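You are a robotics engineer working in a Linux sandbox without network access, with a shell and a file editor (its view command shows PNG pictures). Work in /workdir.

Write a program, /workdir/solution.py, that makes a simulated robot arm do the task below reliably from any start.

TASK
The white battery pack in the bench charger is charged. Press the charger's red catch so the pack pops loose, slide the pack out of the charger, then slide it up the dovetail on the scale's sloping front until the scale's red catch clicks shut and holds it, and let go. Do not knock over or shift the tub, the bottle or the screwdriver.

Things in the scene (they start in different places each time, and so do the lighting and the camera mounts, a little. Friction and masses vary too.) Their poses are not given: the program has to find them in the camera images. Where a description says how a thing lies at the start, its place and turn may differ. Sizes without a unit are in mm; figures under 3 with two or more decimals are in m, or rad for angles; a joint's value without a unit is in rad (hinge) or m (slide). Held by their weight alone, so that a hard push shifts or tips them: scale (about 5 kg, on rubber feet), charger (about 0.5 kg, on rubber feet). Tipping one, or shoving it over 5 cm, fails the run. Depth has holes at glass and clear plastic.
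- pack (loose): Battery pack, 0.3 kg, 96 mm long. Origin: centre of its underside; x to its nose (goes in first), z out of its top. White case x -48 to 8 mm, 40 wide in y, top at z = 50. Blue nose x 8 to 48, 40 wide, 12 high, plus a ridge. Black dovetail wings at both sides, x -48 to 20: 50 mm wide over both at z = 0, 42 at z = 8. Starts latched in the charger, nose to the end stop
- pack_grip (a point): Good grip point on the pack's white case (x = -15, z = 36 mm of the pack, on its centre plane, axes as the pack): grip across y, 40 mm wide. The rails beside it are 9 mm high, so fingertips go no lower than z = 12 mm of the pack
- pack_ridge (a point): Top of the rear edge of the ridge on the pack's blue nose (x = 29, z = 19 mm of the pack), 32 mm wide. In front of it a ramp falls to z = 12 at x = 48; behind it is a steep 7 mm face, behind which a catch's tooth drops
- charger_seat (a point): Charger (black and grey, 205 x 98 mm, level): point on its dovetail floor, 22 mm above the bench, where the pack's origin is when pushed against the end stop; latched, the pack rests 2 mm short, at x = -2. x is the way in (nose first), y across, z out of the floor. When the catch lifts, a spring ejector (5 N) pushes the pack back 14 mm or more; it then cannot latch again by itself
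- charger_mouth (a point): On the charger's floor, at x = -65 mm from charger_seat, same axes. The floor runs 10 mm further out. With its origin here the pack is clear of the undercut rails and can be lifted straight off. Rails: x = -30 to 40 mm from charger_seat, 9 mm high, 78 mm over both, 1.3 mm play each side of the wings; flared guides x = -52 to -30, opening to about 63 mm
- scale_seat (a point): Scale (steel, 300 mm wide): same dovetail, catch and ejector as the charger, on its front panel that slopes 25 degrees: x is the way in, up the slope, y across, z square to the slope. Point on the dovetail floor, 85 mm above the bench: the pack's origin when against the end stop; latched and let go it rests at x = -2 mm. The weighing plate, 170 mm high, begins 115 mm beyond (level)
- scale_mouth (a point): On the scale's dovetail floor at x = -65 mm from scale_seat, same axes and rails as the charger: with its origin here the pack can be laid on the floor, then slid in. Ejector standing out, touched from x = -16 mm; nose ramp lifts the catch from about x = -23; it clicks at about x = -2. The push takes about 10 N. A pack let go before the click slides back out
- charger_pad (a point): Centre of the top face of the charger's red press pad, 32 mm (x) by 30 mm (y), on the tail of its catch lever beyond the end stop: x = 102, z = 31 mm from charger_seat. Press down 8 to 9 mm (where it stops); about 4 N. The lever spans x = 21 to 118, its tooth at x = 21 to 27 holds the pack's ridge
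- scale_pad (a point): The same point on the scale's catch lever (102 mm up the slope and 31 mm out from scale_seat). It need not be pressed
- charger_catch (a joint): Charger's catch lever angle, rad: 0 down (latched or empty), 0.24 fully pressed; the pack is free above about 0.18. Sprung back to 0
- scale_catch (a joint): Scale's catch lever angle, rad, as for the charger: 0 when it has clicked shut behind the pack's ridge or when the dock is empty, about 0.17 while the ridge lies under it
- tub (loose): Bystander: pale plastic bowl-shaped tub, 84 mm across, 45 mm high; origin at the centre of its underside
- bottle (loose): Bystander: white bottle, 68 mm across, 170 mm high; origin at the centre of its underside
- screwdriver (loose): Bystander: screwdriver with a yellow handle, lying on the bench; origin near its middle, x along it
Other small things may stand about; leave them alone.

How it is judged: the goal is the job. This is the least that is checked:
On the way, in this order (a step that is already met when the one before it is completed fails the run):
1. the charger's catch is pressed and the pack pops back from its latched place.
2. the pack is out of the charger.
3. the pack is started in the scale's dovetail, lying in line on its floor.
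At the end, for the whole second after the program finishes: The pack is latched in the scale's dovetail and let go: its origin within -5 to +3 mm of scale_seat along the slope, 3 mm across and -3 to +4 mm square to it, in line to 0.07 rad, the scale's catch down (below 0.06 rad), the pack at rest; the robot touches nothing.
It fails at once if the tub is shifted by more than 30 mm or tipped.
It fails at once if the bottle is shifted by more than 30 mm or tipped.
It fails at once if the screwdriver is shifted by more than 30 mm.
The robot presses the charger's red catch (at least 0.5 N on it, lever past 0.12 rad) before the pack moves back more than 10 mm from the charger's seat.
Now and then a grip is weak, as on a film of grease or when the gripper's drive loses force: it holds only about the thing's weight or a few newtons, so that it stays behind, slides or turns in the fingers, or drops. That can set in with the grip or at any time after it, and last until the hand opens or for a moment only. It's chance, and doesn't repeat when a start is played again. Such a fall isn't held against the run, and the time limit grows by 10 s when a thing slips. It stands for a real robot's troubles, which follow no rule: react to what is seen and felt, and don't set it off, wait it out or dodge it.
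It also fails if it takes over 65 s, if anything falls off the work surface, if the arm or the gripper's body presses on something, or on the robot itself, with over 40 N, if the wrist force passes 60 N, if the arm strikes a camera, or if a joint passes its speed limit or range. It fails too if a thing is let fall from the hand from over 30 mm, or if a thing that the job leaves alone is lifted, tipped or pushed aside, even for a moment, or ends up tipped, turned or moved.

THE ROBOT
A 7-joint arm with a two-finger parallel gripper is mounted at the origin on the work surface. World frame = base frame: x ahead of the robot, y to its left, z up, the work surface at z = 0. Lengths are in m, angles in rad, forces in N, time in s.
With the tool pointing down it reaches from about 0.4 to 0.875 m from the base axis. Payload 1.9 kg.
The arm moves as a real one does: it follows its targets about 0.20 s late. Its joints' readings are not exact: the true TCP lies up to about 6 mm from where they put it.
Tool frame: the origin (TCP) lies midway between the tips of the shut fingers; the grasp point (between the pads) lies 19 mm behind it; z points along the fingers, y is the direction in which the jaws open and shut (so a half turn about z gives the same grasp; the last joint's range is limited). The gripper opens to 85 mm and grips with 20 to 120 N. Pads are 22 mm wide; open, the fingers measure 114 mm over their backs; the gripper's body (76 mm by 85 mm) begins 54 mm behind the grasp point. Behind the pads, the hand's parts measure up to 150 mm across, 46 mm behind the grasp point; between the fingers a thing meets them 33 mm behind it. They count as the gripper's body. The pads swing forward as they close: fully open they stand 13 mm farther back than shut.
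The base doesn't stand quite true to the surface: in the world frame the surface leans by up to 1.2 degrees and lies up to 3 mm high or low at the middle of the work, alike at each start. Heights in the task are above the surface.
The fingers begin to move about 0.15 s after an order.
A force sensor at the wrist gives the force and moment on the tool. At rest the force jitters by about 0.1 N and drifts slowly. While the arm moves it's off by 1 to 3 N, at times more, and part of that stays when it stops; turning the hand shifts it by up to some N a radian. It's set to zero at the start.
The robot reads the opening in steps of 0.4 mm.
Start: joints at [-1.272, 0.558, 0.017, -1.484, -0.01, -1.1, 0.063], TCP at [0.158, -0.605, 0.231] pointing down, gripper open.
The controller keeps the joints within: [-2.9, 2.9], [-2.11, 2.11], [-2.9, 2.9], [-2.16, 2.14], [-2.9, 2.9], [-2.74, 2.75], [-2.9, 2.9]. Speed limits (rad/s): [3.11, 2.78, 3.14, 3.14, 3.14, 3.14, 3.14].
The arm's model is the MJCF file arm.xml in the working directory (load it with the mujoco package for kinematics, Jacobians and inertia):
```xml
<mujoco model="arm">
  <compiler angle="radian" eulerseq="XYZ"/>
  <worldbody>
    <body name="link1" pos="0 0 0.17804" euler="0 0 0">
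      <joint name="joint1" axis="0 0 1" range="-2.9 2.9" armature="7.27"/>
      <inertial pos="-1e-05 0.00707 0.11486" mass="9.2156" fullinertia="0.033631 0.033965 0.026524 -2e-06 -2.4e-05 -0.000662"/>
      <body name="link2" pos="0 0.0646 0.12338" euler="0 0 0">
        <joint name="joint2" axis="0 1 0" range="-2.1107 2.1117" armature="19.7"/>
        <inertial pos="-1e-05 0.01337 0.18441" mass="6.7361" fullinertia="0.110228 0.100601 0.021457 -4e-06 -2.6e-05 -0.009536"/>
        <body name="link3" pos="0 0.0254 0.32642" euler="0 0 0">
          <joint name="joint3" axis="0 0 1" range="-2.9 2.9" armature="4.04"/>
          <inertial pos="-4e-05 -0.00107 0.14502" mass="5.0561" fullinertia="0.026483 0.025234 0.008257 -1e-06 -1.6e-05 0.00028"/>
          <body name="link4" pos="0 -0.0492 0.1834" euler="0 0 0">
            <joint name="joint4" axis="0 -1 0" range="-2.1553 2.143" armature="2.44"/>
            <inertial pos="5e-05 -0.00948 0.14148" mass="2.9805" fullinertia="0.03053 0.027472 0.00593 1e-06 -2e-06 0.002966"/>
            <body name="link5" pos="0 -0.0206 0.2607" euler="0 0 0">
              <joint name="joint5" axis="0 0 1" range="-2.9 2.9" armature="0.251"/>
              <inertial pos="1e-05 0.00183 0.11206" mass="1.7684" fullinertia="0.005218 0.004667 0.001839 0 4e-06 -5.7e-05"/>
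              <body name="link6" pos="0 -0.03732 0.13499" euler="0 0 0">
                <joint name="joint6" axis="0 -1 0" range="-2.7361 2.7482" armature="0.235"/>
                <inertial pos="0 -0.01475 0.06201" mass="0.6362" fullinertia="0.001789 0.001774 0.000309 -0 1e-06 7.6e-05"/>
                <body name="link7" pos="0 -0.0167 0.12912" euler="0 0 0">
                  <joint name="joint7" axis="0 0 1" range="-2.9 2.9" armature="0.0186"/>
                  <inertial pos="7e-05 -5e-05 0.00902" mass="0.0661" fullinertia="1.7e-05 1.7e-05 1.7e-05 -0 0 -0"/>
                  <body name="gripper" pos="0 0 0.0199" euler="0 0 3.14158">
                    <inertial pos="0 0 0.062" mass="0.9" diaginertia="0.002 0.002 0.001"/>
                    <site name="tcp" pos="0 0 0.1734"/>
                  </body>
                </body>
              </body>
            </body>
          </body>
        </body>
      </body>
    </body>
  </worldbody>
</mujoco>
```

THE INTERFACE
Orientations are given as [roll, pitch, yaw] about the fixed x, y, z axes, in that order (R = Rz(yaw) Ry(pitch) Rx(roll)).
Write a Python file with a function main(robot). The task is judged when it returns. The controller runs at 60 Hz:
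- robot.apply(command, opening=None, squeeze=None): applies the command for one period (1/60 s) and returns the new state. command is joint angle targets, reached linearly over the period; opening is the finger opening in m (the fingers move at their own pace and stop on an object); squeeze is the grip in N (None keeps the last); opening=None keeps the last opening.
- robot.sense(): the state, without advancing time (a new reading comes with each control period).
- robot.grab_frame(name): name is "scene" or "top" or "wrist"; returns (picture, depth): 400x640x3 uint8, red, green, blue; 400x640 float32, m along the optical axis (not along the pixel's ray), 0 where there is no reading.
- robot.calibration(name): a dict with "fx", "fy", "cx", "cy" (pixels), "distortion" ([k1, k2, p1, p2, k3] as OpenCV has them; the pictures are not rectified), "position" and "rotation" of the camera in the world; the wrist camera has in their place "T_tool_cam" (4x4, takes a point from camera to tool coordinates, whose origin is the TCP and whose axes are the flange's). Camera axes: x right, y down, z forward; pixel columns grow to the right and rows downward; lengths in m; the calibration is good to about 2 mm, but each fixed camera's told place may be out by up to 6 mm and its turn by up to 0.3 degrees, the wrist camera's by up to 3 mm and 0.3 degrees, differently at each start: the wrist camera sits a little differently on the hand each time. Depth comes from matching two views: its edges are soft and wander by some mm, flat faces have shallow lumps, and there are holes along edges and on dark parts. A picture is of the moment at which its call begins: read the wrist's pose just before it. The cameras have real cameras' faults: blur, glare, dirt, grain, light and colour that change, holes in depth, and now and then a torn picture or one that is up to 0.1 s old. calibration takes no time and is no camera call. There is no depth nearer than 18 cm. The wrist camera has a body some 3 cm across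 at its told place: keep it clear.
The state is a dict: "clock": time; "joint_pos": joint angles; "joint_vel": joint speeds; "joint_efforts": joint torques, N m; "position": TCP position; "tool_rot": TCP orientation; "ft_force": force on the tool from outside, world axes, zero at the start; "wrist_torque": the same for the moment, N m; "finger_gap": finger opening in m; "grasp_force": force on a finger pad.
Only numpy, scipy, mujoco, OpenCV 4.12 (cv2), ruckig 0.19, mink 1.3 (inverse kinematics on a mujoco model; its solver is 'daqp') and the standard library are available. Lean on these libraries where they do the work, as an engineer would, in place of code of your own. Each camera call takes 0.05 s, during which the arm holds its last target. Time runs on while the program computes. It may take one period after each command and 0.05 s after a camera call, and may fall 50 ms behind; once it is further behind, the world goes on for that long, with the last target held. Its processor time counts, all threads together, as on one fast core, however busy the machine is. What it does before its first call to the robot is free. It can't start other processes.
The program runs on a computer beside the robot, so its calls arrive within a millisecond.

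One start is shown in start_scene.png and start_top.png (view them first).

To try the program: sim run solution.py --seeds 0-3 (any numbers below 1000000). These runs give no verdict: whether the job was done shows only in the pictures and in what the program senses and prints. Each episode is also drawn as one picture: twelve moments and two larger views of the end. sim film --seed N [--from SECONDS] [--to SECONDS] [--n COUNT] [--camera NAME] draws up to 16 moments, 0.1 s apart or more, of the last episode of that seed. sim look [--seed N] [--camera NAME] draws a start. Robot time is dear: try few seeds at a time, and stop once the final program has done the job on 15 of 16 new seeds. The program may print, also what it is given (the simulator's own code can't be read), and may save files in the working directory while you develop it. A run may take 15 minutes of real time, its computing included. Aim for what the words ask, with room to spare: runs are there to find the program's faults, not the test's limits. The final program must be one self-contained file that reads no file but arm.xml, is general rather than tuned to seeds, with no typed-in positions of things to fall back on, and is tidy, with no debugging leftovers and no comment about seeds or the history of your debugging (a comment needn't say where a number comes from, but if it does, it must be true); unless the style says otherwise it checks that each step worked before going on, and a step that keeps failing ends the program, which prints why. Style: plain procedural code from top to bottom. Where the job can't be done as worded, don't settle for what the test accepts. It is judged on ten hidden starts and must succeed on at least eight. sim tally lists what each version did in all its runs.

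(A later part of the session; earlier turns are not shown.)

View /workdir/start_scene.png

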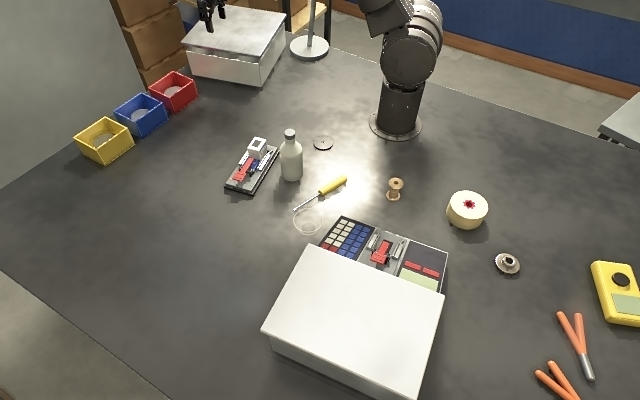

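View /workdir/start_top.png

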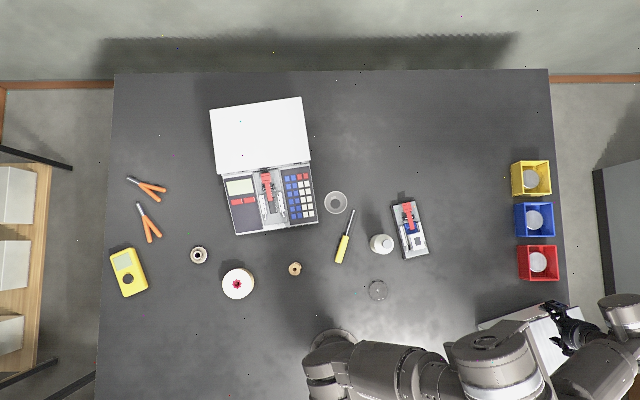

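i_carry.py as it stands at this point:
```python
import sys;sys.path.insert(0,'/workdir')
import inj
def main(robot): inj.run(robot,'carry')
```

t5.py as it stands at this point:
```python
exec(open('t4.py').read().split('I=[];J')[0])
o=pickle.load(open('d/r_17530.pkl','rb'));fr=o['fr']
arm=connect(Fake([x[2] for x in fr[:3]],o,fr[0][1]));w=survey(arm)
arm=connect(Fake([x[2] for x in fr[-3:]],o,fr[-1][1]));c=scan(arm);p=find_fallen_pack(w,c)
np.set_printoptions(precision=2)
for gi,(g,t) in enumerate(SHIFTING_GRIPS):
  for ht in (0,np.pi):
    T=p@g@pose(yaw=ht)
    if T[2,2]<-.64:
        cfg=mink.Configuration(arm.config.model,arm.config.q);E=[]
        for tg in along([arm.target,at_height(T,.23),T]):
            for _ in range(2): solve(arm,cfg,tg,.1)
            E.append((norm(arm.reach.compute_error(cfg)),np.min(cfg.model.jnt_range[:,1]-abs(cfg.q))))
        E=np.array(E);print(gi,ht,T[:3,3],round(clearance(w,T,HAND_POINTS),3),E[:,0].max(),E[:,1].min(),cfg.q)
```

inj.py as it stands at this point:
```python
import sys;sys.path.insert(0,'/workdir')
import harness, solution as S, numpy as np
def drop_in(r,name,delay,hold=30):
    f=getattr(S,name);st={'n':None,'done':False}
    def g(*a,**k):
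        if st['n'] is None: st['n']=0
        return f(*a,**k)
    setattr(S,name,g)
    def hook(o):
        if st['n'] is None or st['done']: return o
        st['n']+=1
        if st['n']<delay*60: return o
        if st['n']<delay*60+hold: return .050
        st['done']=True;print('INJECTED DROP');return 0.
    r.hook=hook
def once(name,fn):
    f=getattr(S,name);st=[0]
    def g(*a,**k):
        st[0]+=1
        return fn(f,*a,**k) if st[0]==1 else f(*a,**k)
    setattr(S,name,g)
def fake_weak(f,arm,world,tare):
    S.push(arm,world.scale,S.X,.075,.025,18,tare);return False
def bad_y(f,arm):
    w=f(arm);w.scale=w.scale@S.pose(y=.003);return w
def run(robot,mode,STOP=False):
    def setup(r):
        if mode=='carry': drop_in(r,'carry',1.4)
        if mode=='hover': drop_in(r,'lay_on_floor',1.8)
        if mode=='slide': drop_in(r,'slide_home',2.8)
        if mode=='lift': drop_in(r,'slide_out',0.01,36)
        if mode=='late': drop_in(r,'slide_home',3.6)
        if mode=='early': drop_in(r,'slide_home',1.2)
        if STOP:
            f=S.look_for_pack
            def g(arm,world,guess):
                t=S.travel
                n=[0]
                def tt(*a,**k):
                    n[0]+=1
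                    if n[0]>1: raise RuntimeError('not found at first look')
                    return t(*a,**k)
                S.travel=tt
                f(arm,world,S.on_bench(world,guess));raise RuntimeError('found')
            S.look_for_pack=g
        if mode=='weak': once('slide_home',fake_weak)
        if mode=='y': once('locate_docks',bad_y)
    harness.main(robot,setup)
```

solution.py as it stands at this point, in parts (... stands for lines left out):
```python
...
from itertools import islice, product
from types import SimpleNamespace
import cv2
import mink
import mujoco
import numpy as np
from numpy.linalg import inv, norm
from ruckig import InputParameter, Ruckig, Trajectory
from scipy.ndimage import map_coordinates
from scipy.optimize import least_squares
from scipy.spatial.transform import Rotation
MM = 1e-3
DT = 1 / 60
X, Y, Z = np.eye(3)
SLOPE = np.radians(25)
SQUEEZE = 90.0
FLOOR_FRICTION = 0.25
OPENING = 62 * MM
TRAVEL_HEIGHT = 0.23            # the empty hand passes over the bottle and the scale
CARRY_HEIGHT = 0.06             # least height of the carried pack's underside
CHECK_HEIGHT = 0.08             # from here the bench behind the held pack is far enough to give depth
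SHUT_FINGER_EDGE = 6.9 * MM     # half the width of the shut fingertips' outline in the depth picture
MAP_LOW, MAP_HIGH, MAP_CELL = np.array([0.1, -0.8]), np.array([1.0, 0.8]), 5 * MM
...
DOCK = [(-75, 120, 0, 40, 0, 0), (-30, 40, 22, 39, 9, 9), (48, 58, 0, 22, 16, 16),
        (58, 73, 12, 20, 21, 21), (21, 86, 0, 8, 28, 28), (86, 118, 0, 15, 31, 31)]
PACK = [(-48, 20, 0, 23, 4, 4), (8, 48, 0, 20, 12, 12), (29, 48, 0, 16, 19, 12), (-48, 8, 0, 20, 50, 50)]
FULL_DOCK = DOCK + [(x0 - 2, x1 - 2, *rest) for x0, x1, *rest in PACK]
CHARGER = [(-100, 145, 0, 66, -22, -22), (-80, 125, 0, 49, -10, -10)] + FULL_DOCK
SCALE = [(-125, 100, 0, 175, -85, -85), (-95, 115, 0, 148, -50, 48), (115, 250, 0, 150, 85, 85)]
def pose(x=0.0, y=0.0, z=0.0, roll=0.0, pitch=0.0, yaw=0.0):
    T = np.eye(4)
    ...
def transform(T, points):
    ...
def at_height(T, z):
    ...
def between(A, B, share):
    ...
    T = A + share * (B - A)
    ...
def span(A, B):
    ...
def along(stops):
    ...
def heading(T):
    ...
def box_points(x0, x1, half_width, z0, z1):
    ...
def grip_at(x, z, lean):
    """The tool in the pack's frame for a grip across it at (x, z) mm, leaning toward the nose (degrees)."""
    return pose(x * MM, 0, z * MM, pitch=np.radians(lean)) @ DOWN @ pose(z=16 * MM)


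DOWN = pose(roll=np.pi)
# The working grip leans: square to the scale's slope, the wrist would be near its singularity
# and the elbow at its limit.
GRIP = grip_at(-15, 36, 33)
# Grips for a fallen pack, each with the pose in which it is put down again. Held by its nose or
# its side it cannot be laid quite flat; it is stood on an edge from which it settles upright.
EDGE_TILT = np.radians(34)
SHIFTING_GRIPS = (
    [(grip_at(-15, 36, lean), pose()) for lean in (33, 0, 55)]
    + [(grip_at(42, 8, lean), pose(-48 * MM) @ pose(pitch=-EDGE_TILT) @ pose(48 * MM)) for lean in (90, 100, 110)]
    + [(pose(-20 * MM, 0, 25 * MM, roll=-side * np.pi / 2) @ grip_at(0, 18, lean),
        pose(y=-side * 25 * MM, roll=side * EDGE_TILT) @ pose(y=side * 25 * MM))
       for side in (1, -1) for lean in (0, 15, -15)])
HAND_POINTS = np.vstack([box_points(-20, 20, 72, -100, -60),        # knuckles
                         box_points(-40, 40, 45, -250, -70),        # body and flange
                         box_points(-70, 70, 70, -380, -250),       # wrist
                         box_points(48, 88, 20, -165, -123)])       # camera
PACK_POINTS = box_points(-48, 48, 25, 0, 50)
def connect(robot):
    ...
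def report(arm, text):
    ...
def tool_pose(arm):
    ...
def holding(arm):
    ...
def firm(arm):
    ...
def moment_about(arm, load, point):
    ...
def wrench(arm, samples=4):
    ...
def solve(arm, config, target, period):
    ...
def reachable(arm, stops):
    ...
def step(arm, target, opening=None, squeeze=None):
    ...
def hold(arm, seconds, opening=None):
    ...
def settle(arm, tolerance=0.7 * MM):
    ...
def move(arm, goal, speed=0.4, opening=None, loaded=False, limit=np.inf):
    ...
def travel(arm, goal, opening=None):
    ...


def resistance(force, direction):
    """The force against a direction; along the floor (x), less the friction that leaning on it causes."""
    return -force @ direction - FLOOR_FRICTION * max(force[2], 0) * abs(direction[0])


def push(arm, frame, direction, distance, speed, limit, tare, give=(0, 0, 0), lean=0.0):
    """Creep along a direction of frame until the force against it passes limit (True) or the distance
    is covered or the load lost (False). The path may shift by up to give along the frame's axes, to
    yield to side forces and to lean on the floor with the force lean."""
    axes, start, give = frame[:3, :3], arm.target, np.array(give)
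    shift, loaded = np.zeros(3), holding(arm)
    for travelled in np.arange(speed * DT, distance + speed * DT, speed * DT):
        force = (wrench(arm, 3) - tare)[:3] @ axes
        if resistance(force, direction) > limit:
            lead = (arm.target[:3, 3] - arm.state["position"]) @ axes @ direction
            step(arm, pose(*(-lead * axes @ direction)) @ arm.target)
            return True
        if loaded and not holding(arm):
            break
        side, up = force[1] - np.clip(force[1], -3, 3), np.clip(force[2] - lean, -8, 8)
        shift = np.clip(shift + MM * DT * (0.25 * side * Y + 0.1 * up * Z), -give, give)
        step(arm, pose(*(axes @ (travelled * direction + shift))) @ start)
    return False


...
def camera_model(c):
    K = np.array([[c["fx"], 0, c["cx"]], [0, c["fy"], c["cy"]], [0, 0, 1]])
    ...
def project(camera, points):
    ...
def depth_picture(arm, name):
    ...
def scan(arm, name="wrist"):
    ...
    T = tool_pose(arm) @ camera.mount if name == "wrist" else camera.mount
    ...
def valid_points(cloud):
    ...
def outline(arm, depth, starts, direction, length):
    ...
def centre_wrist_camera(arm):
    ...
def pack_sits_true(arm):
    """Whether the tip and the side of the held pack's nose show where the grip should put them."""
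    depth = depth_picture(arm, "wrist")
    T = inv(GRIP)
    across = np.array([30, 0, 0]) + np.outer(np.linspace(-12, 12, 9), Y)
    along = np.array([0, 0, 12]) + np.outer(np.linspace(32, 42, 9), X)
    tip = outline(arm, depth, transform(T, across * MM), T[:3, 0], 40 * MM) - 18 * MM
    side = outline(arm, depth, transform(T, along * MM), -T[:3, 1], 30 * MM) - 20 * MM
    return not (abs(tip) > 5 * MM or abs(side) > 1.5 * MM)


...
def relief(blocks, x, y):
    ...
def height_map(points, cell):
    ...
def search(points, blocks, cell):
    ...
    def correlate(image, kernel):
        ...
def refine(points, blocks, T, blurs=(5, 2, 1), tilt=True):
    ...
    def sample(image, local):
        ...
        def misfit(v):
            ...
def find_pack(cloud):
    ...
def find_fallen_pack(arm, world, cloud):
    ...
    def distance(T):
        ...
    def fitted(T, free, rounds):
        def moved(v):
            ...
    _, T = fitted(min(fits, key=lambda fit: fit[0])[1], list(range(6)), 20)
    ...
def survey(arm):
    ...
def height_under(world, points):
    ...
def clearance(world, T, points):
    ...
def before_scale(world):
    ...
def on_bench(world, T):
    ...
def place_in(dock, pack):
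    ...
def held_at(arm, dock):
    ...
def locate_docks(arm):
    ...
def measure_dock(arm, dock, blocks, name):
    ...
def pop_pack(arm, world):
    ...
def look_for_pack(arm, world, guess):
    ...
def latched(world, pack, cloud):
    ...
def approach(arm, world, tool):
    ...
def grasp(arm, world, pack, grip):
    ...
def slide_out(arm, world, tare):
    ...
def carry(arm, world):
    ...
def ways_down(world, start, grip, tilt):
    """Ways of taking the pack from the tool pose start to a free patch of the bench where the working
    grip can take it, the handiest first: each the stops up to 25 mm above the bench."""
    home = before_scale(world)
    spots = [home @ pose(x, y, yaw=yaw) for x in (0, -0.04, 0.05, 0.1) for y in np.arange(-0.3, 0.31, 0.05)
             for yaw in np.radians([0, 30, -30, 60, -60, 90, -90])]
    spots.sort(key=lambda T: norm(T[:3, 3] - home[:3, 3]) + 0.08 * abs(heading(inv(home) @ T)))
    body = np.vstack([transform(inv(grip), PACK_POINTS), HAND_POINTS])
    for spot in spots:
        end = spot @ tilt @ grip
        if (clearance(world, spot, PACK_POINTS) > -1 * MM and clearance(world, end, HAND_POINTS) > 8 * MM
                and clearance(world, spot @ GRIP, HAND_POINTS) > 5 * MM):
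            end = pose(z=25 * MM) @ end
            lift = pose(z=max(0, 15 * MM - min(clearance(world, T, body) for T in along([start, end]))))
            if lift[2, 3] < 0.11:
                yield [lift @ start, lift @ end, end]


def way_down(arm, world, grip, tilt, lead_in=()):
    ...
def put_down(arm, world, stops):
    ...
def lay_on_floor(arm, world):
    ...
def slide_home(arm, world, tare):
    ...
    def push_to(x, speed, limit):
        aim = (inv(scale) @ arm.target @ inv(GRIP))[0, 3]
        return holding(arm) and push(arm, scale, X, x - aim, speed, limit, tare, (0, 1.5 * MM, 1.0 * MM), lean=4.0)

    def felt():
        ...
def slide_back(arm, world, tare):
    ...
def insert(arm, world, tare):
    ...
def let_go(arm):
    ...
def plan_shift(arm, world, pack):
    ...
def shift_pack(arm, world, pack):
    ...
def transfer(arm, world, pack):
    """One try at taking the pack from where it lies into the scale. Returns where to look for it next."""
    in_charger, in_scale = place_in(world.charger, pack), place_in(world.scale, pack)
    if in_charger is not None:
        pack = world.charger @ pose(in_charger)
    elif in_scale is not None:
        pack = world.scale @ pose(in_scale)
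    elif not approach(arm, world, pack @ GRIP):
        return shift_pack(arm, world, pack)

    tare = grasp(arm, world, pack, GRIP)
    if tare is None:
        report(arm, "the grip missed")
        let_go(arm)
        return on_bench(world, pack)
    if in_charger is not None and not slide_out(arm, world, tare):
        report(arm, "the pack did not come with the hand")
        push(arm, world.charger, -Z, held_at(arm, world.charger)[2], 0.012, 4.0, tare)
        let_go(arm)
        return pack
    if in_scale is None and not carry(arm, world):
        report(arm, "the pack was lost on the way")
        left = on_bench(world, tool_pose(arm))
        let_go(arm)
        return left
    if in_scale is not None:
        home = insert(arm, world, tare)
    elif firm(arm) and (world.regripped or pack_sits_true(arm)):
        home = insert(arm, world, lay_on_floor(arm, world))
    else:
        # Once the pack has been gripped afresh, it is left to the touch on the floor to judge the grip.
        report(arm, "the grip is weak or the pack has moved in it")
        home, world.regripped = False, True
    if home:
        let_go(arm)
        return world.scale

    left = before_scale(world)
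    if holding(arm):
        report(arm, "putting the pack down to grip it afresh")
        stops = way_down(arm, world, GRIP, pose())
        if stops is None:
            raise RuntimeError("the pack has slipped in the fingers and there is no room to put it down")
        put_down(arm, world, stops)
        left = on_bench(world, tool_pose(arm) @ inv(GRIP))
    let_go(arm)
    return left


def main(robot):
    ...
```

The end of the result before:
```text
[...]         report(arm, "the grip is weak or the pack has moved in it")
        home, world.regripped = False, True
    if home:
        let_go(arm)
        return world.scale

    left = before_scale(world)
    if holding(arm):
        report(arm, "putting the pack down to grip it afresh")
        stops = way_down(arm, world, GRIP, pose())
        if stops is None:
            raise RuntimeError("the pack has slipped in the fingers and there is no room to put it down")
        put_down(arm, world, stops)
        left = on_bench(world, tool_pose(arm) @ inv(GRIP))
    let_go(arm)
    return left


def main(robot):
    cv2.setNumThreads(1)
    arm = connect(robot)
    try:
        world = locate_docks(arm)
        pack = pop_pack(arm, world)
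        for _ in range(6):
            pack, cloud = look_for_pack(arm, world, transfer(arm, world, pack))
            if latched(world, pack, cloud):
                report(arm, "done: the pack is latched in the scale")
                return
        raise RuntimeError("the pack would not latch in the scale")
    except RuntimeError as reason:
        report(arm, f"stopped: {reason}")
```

```bash
cd /workdir; python - <<'E'
s=open('solution.py').read()
def rep(a,b):
    global s
    assert s.count(a)==1,a
    s=s.replace(a,b)
rep("    along = np.array([0, 0, 12])","    lengthwise = np.array([0, 0, 12])")
rep("transform(T, along * MM)","transform(T, lengthwise * MM)")
rep("give=(0, 0, 0), lean=0.0","give=(0, 0, 0), press=0.0")
rep("to lean on the floor with the force lean.","to bear on the floor with the force press.")
rep("force[2] - lean","force[2] - press")
rep("less the friction that leaning on it causes","less the friction from bearing on it")
rep("1.0 * MM), lean=4.0)","1.0 * MM), press=4.0)")
rep('''    elif firm(arm) and (world.regripped or pack_sits_true(arm)):
        home = insert(arm, world, lay_on_floor(arm, world))
    else:
        # Once the pack has been gripped afresh, it is left to the touch on the floor to judge the grip.
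''','''    elif firm(arm) and (world.regripped or pack_sits_true(arm)):
        home = insert(arm, world, lay_on_floor(arm, world))
    else:
        # The look at the pack refuses a grip only once; after that the touch on the floor decides.
''')
open('solution.py','w').write(s)
E
sed -i "s/if mode=='carry': drop_in(r,'carry',1.4)/if mode=='carry': drop_in(r,'carry',1.4)\n        if mode=='fast': drop_in(r,'carry',2.5)/" inj.py; sed 's/carry/fast/' i_carry.py > i_fast.py
rm d/r_*; (sim run i_carry.py --seeds 20; sim run i_fast.py --seeds 14) | grep -v -e measured -e '\[locate' -e popped
```

```text
seed 20: ran (58.81 s, 1.77 s of it while the program computed)
  peaks (forces smoothed over 0.04 s; joint_speed as a share of its limit): {'wrist_N': 20.01, 'joint_speed': 0.6}
  printed:
          [pop_pack 7.5-13.2 peak 15 N [-37.4  -1.5  -0.9  -0.6  -0.1   0.2]]
          [grasp 13.4-16.5 peak 9 N ]
          [slide_out 16.5-18.3 peak 5 N ]
     18.3 s  carrying it 118 mm above the bench
    INJECTED DROP
          [carry 18.3-20.4 peak 5 N ]
     20.4 s  the pack was lost on the way
          [look_for_pack 20.9-22.4 peak 3 N [-173.2 -543.3   12.  -105.    23.9  -20.8]]
     22.4 s  righting the pack on a free patch of the bench
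          [grasp 22.9-27.4 peak 22 N ]
          [put_down 27.4-33.8 peak 14 N ]
          [shift_pack 22.9-35.0 peak 22 N ]
          [look_for_pack 35.1-37.4 peak 5 N [-227.9 -300.9   10.6    0.2   24.8   -0.3]]
          [grasp 37.6-41.8 peak 16 N ]
     41.8 s  carrying it 60 mm above the bench
          [carry 41.8-44.9 peak 11 N ]
     48.7 s  the scale's floor met -0.9 mm from where it was seen
          [lay_on_floor 45.4-48.8 peak 11 N ]
     54.9 s  pack pushed against the end stop
          [slide_home 48.8-54.9 peak 17 N ]
          [look_for_pack 55.4-57.2 peak 4 N [ 0.  -0.8 -0.8 -0.2  0.3  0.5]]
     57.2 s  done: the pack is latched in the scale
    d/r_12384.pkl
seed 20 drawn, picture: /workdir/pics/film_47_20.png
1 run
seed 14: ran (24.76 s, 1.31 s of it while the program computed)
  peaks (forces smoothed over 0.04 s; joint_speed as a share of its limit): {'wrist_N': 16.86, 'joint_speed': 0.38}
  printed:
          [pop_pack 7.3-12.8 peak 17 N [-40.4  -1.4   0.5  -0.2   0.1  -0.8]]
          [grasp 13.0-16.2 peak 9 N ]
          [slide_out 16.2-17.9 peak 4 N ]
     17.9 s  carrying it 118 mm above the bench
    INJECTED DROP
          [carry 17.9-21.1 peak 5 N ]
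     21.1 s  the pack was lost on the way
          [look_for_pack 21.6-23.2 peak 3 N [-195.5 -323.8   -3.   -11.3   23.1  -25.9]]
     23.2 s  righting the pack on a free patch of the bench
     23.2 s  stopped: the pack lies where the hand cannot get at it
    d/r_14214.pkl
seed 14 drawn, picture: /workdir/pics/film_48_14.png
1 run
```

View /workdir/pics/film_48_14.png

```bash
cd /workdir; cat > t5.py <<'E'
exec(open('t4.py').read().split('I=[];J')[0])
o=pickle.load(open('d/r_14214.pkl','rb'));fr=o['fr'];w=o['loc']['world']
arm=connect(Fake([x[2] for x in fr[-3:]],o,fr[-1][1]));c=scan(arm);p=find_pack(c);print(show(p))
np.set_printoptions(precision=2)
for lean in (15,20,25,33,40,45,55,65):
  for ht in (0,np.pi):
    g=grip_at(-15,36,lean)@pose(yaw=ht);T=p@g;a=approach(arm,w,T)
    print(lean,ht,round(clearance(w,T,HAND_POINTS),3),reachable(arm,[at_height(T,.23),T]),bool(a and way_down(arm,w,g,pose(),a)))
E
python t5.py
```

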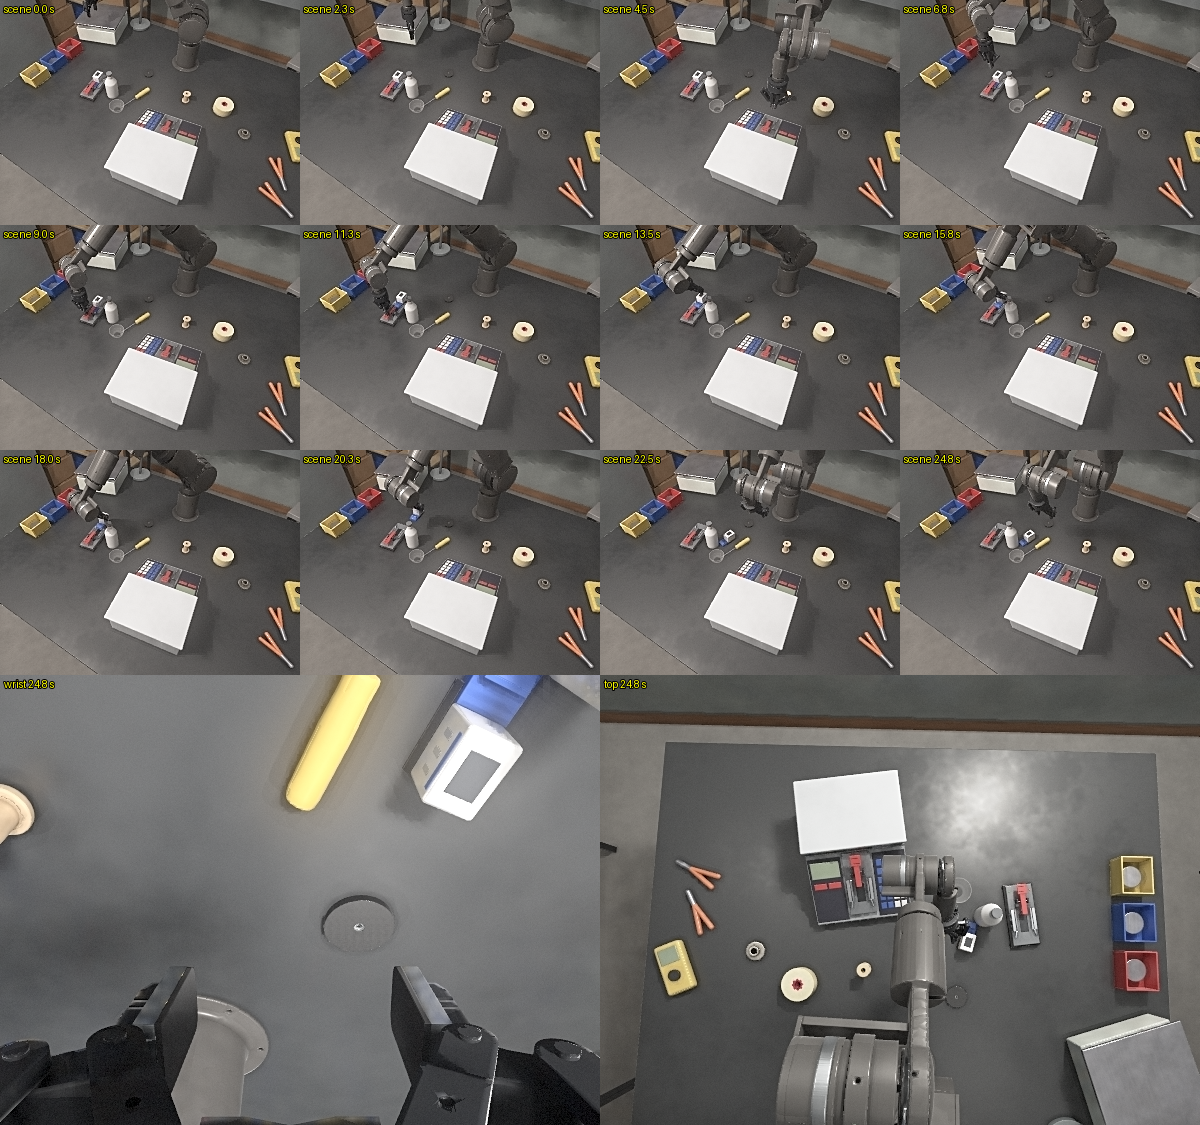

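```text
[ 411.2 -196.1    2.6   -0.9    1.3  -16.4]
15 0 -0.06 True False
15 3.141592653589793 -0.047 False False
20 0 -0.068 True False
20 3.141592653589793 -0.065 False False
25 0 -0.082 True False
25 3.141592653589793 -0.082 True False
33 0 -0.103 True False
33 3.141592653589793 -0.103 True False
40 0 -0.111 True False
40 3.141592653589793 -0.111 True False
45 0 -0.117 True False
45 3.141592653589793 -0.117 True False
55 0 -0.139 True False
55 3.141592653589793 -0.139 True False
65 0 -0.15 True False
65 3.141592653589793 -0.143 True False
```

```bash
cd /workdir; sed -i 's/for lean in (15,20,25,33,40,45,55,65):/for x,lean in ((-15,0),(-38,0),(-38,8),(-38,15),(-38,-8)):/; s/grip_at(-15,36,lean)/grip_at(x,36,lean)/; s/print(lean,ht/print(x,lean,ht/' t5.py; python t5.py
```

```text
[ 411.2 -196.1    2.6   -0.9    1.3  -16.4]
-15 0 0 -0.033 True False
-15 0 3.141592653589793 0.019 False False
-38 0 0 -0.031 True False
-38 0 3.141592653589793 0.047 False False
-38 8 0 -0.046 True False
-38 8 3.141592653589793 0.047 False False
-38 15 0 -0.06 True False
-38 15 3.141592653589793 0.027 False False
-38 -8 0 0.032 True False
-38 -8 3.141592653589793 0.046 False False
```

```bash
cd /workdir; cat >> t5.py <<'E'
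g=grip_at(-38,36,-8);a=approach(arm,w,p@g);t=time.process_time()
for i,st in enumerate(ways_down(w,a[-1],g,pose())):
    if reachable(arm,[*a,*st,pose(z=-.025)@st[-1],at_height(st[-1],.23)]): print('ok',i,show(st[-1]@inv(g)),time.process_time()-t);break
else: print('none of',i)
E
python t5.py | tail -1
```

```text
-38 -8 3.141592653589793 0.046 False False
Traceback (most recent call last):
  File "/workdir/t5.py", line 12, in <module>
    else: print('none of',i)
                          ^
NameError: name 'i' is not defined. Did you mean: 'id'?
```

```bash
cd /workdir; python - <<'E'
s=open('solution.py').read()
def rep(a,b):
    global s
    assert s.count(a)==1,a
    s=s.replace(a,b)
rep("[(grip_at(-15, 36, lean), pose()) for lean in (33, 0, 55)]","[(grip_at(x, 36, lean), pose()) for x, lean in ((-15, 33), (-15, 0), (-15, 55), (-36, -8))]")
rep('''    for spot in spots:
''','''    highest = max(0.11, 30 * MM - clearance(world, start, body))
    for spot in spots:
''')
rep("if lift[2, 3] < 0.11:","if lift[2, 3] < highest:")
open('solution.py','w').write(s)
E
cat >> t5.py <<'E'
print([show(x) for x in plan_shift(arm,w,p)[3]])
E
python t5.py | tail -2; sim run solution.py --seeds 100-107
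```

```text
ok 4 [363.35 226.76  32.46   0.08   0.57   7.26] 0.08227773700000007
[array([ 379.29, -186.44,  201.06,  179.13,   -6.73,  -16.26]), array([ 330.05,  222.49,  230.54, -179.92,   -7.43,    7.25]), array([ 330.05,  222.49,   52.94, -179.92,   -7.43,    7.25])]
seed 100: ran (35.68 s, 1.57 s of it while the program computed)
  peaks (forces smoothed over 0.04 s; joint_speed as a share of its limit): {'wrist_N': 17.07, 'joint_speed': 0.42}
  printed:
      3.9 s  scale measured, 85% of the points fit
      6.9 s  charger measured, 86% of the points fit
     12.7 s  pack popped loose
     17.7 s  carrying it 93 mm above the bench
     25.7 s  the scale's floor met -1.0 mm from where it was seen
     31.9 s  pack pushed against the end stop
     34.2 s  done: the pack is latched in the scale
seed 101: ran (38.38 s, 1.44 s of it while the program computed)
  peaks (forces smoothed over 0.04 s; joint_speed as a share of its limit): {'wrist_N': 15.59, 'joint_speed': 0.42}
  printed:
      4.8 s  scale measured, 85% of the points fit
      7.7 s  charger measured, 86% of the points fit
     13.5 s  pack popped loose
     18.5 s  carrying it 90 mm above the bench
     28.4 s  the scale's floor met -1.2 mm from where it was seen
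     34.6 s  pack pushed against the end stop
     36.9 s  done: the pack is latched in the scale
seed 102: ran (34.81 s, 1.94 s of it while the program computed)
  peaks (forces smoothed over 0.04 s; joint_speed as a share of its limit): {'wrist_N': 16.01, 'joint_speed': 0.43}
  printed:
      4.4 s  scale measured, 84% of the points fit
      7.2 s  charger measured, 87% of the points fit
     12.7 s  pack popped loose
     17.4 s  carrying it 60 mm above the bench
     24.9 s  the scale's floor met -0.3 mm from where it was seen
     31.0 s  pack pushed against the end stop
     33.3 s  done: the pack is latched in the scale
seed 103: ran (36.92 s, 1.37 s of it while the program computed)
  peaks (forces smoothed over 0.04 s; joint_speed as a share of its limit): {'wrist_N': 17.33, 'joint_speed': 0.38}
  printed:
      4.5 s  scale measured, 85% of the points fit
      7.4 s  charger measured, 85% of the points fit
     13.1 s  pack popped loose
     17.8 s  carrying it 92 mm above the bench
     26.8 s  the scale's floor met -1.1 mm from where it was seen
     33.1 s  pack pushed against the end stop
     35.4 s  done: the pack is latched in the scale
seed 104: ran (34.91 s, 1.21 s of it while the program computed)
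  peaks (forces smoothed over 0.04 s; joint_speed as a share of its limit): {'wrist_N': 17.23, 'joint_speed': 0.42}
  printed:
      3.5 s  scale measured, 86% of the points fit
      6.4 s  charger measured, 87% of the points fit
     12.3 s  pack popped loose
     17.3 s  carrying it 60 mm above the bench
     24.8 s  the scale's floor met -0.8 mm from where it was seen
     31.1 s  pack pushed against the end stop
     33.4 s  done: the pack is latched in the scale
seed 105: ran (34.69 s, 1.38 s of it while the program computed)
  peaks (forces smoothed over 0.04 s; joint_speed as a share of its limit): {'wrist_N': 16.32, 'joint_speed': 0.42}
  printed:
      3.9 s  scale measured, 85% of the points fit
      6.6 s  charger measured, 86% of the points fit
     12.4 s  pack popped loose
     17.4 s  carrying it 70 mm above the bench
     24.7 s  the scale's floor met -0.2 mm from where it was seen
     30.9 s  pack pushed against the end stop
     33.2 s  done: the pack is latched in the scale
seed 106: ran (37.58 s, 1.4 s of it while the program computed)
  peaks (forces smoothed over 0.04 s; joint_speed as a share of its limit): {'wrist_N': 16.18, 'joint_speed': 0.41}
  printed:
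      4.4 s  scale measured, 85% of the points fit
      7.3 s  charger measured, 87% of the points fit
     13.3 s  pack popped loose
     18.3 s  carrying it 91 mm above the bench
     27.7 s  the scale's floor met -0.1 mm from where it was seen
     33.8 s  pack pushed against the end stop
     36.1 s  done: the pack is latched in the scale
seed 107: ran (37.9 s, 1.25 s of it while the program computed)
  peaks (forces smoothed over 0.04 s; joint_speed as a share of its limit): {'wrist_N': 38.12, 'joint_speed': 0.43}
  printed:
      3.8 s  scale measured, 84% of the points fit
      6.5 s  charger measured, 87% of the points fit
     12.1 s  pack popped loose
     17.1 s  carrying it 60 mm above the bench
     24.4 s  the scale's floor met -0.3 mm from where it was seen
     26.9 s  blocked at -47 mm, on the left
     28.5 s  blocked at -47 mm, on the left
     34.1 s  pack pushed against the end stop
     36.4 s  done: the pack is latched in the scale
seed 100 drawn, picture: /workdir/pics/film_56_100.png
seed 101 drawn, picture: /workdir/pics/film_56_101.png
seed 102 drawn, picture: /workdir/pics/film_56_102.png
seed 103 drawn, picture: /workdir/pics/film_56_103.png
seed 104 drawn, picture: /workdir/pics/film_56_104.png
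seed 105 drawn, picture: /workdir/pics/film_56_105.png
seed 106 drawn, picture: /workdir/pics/film_56_106.png
seed 107 drawn, picture: /workdir/pics/film_56_107.png
8 run
```

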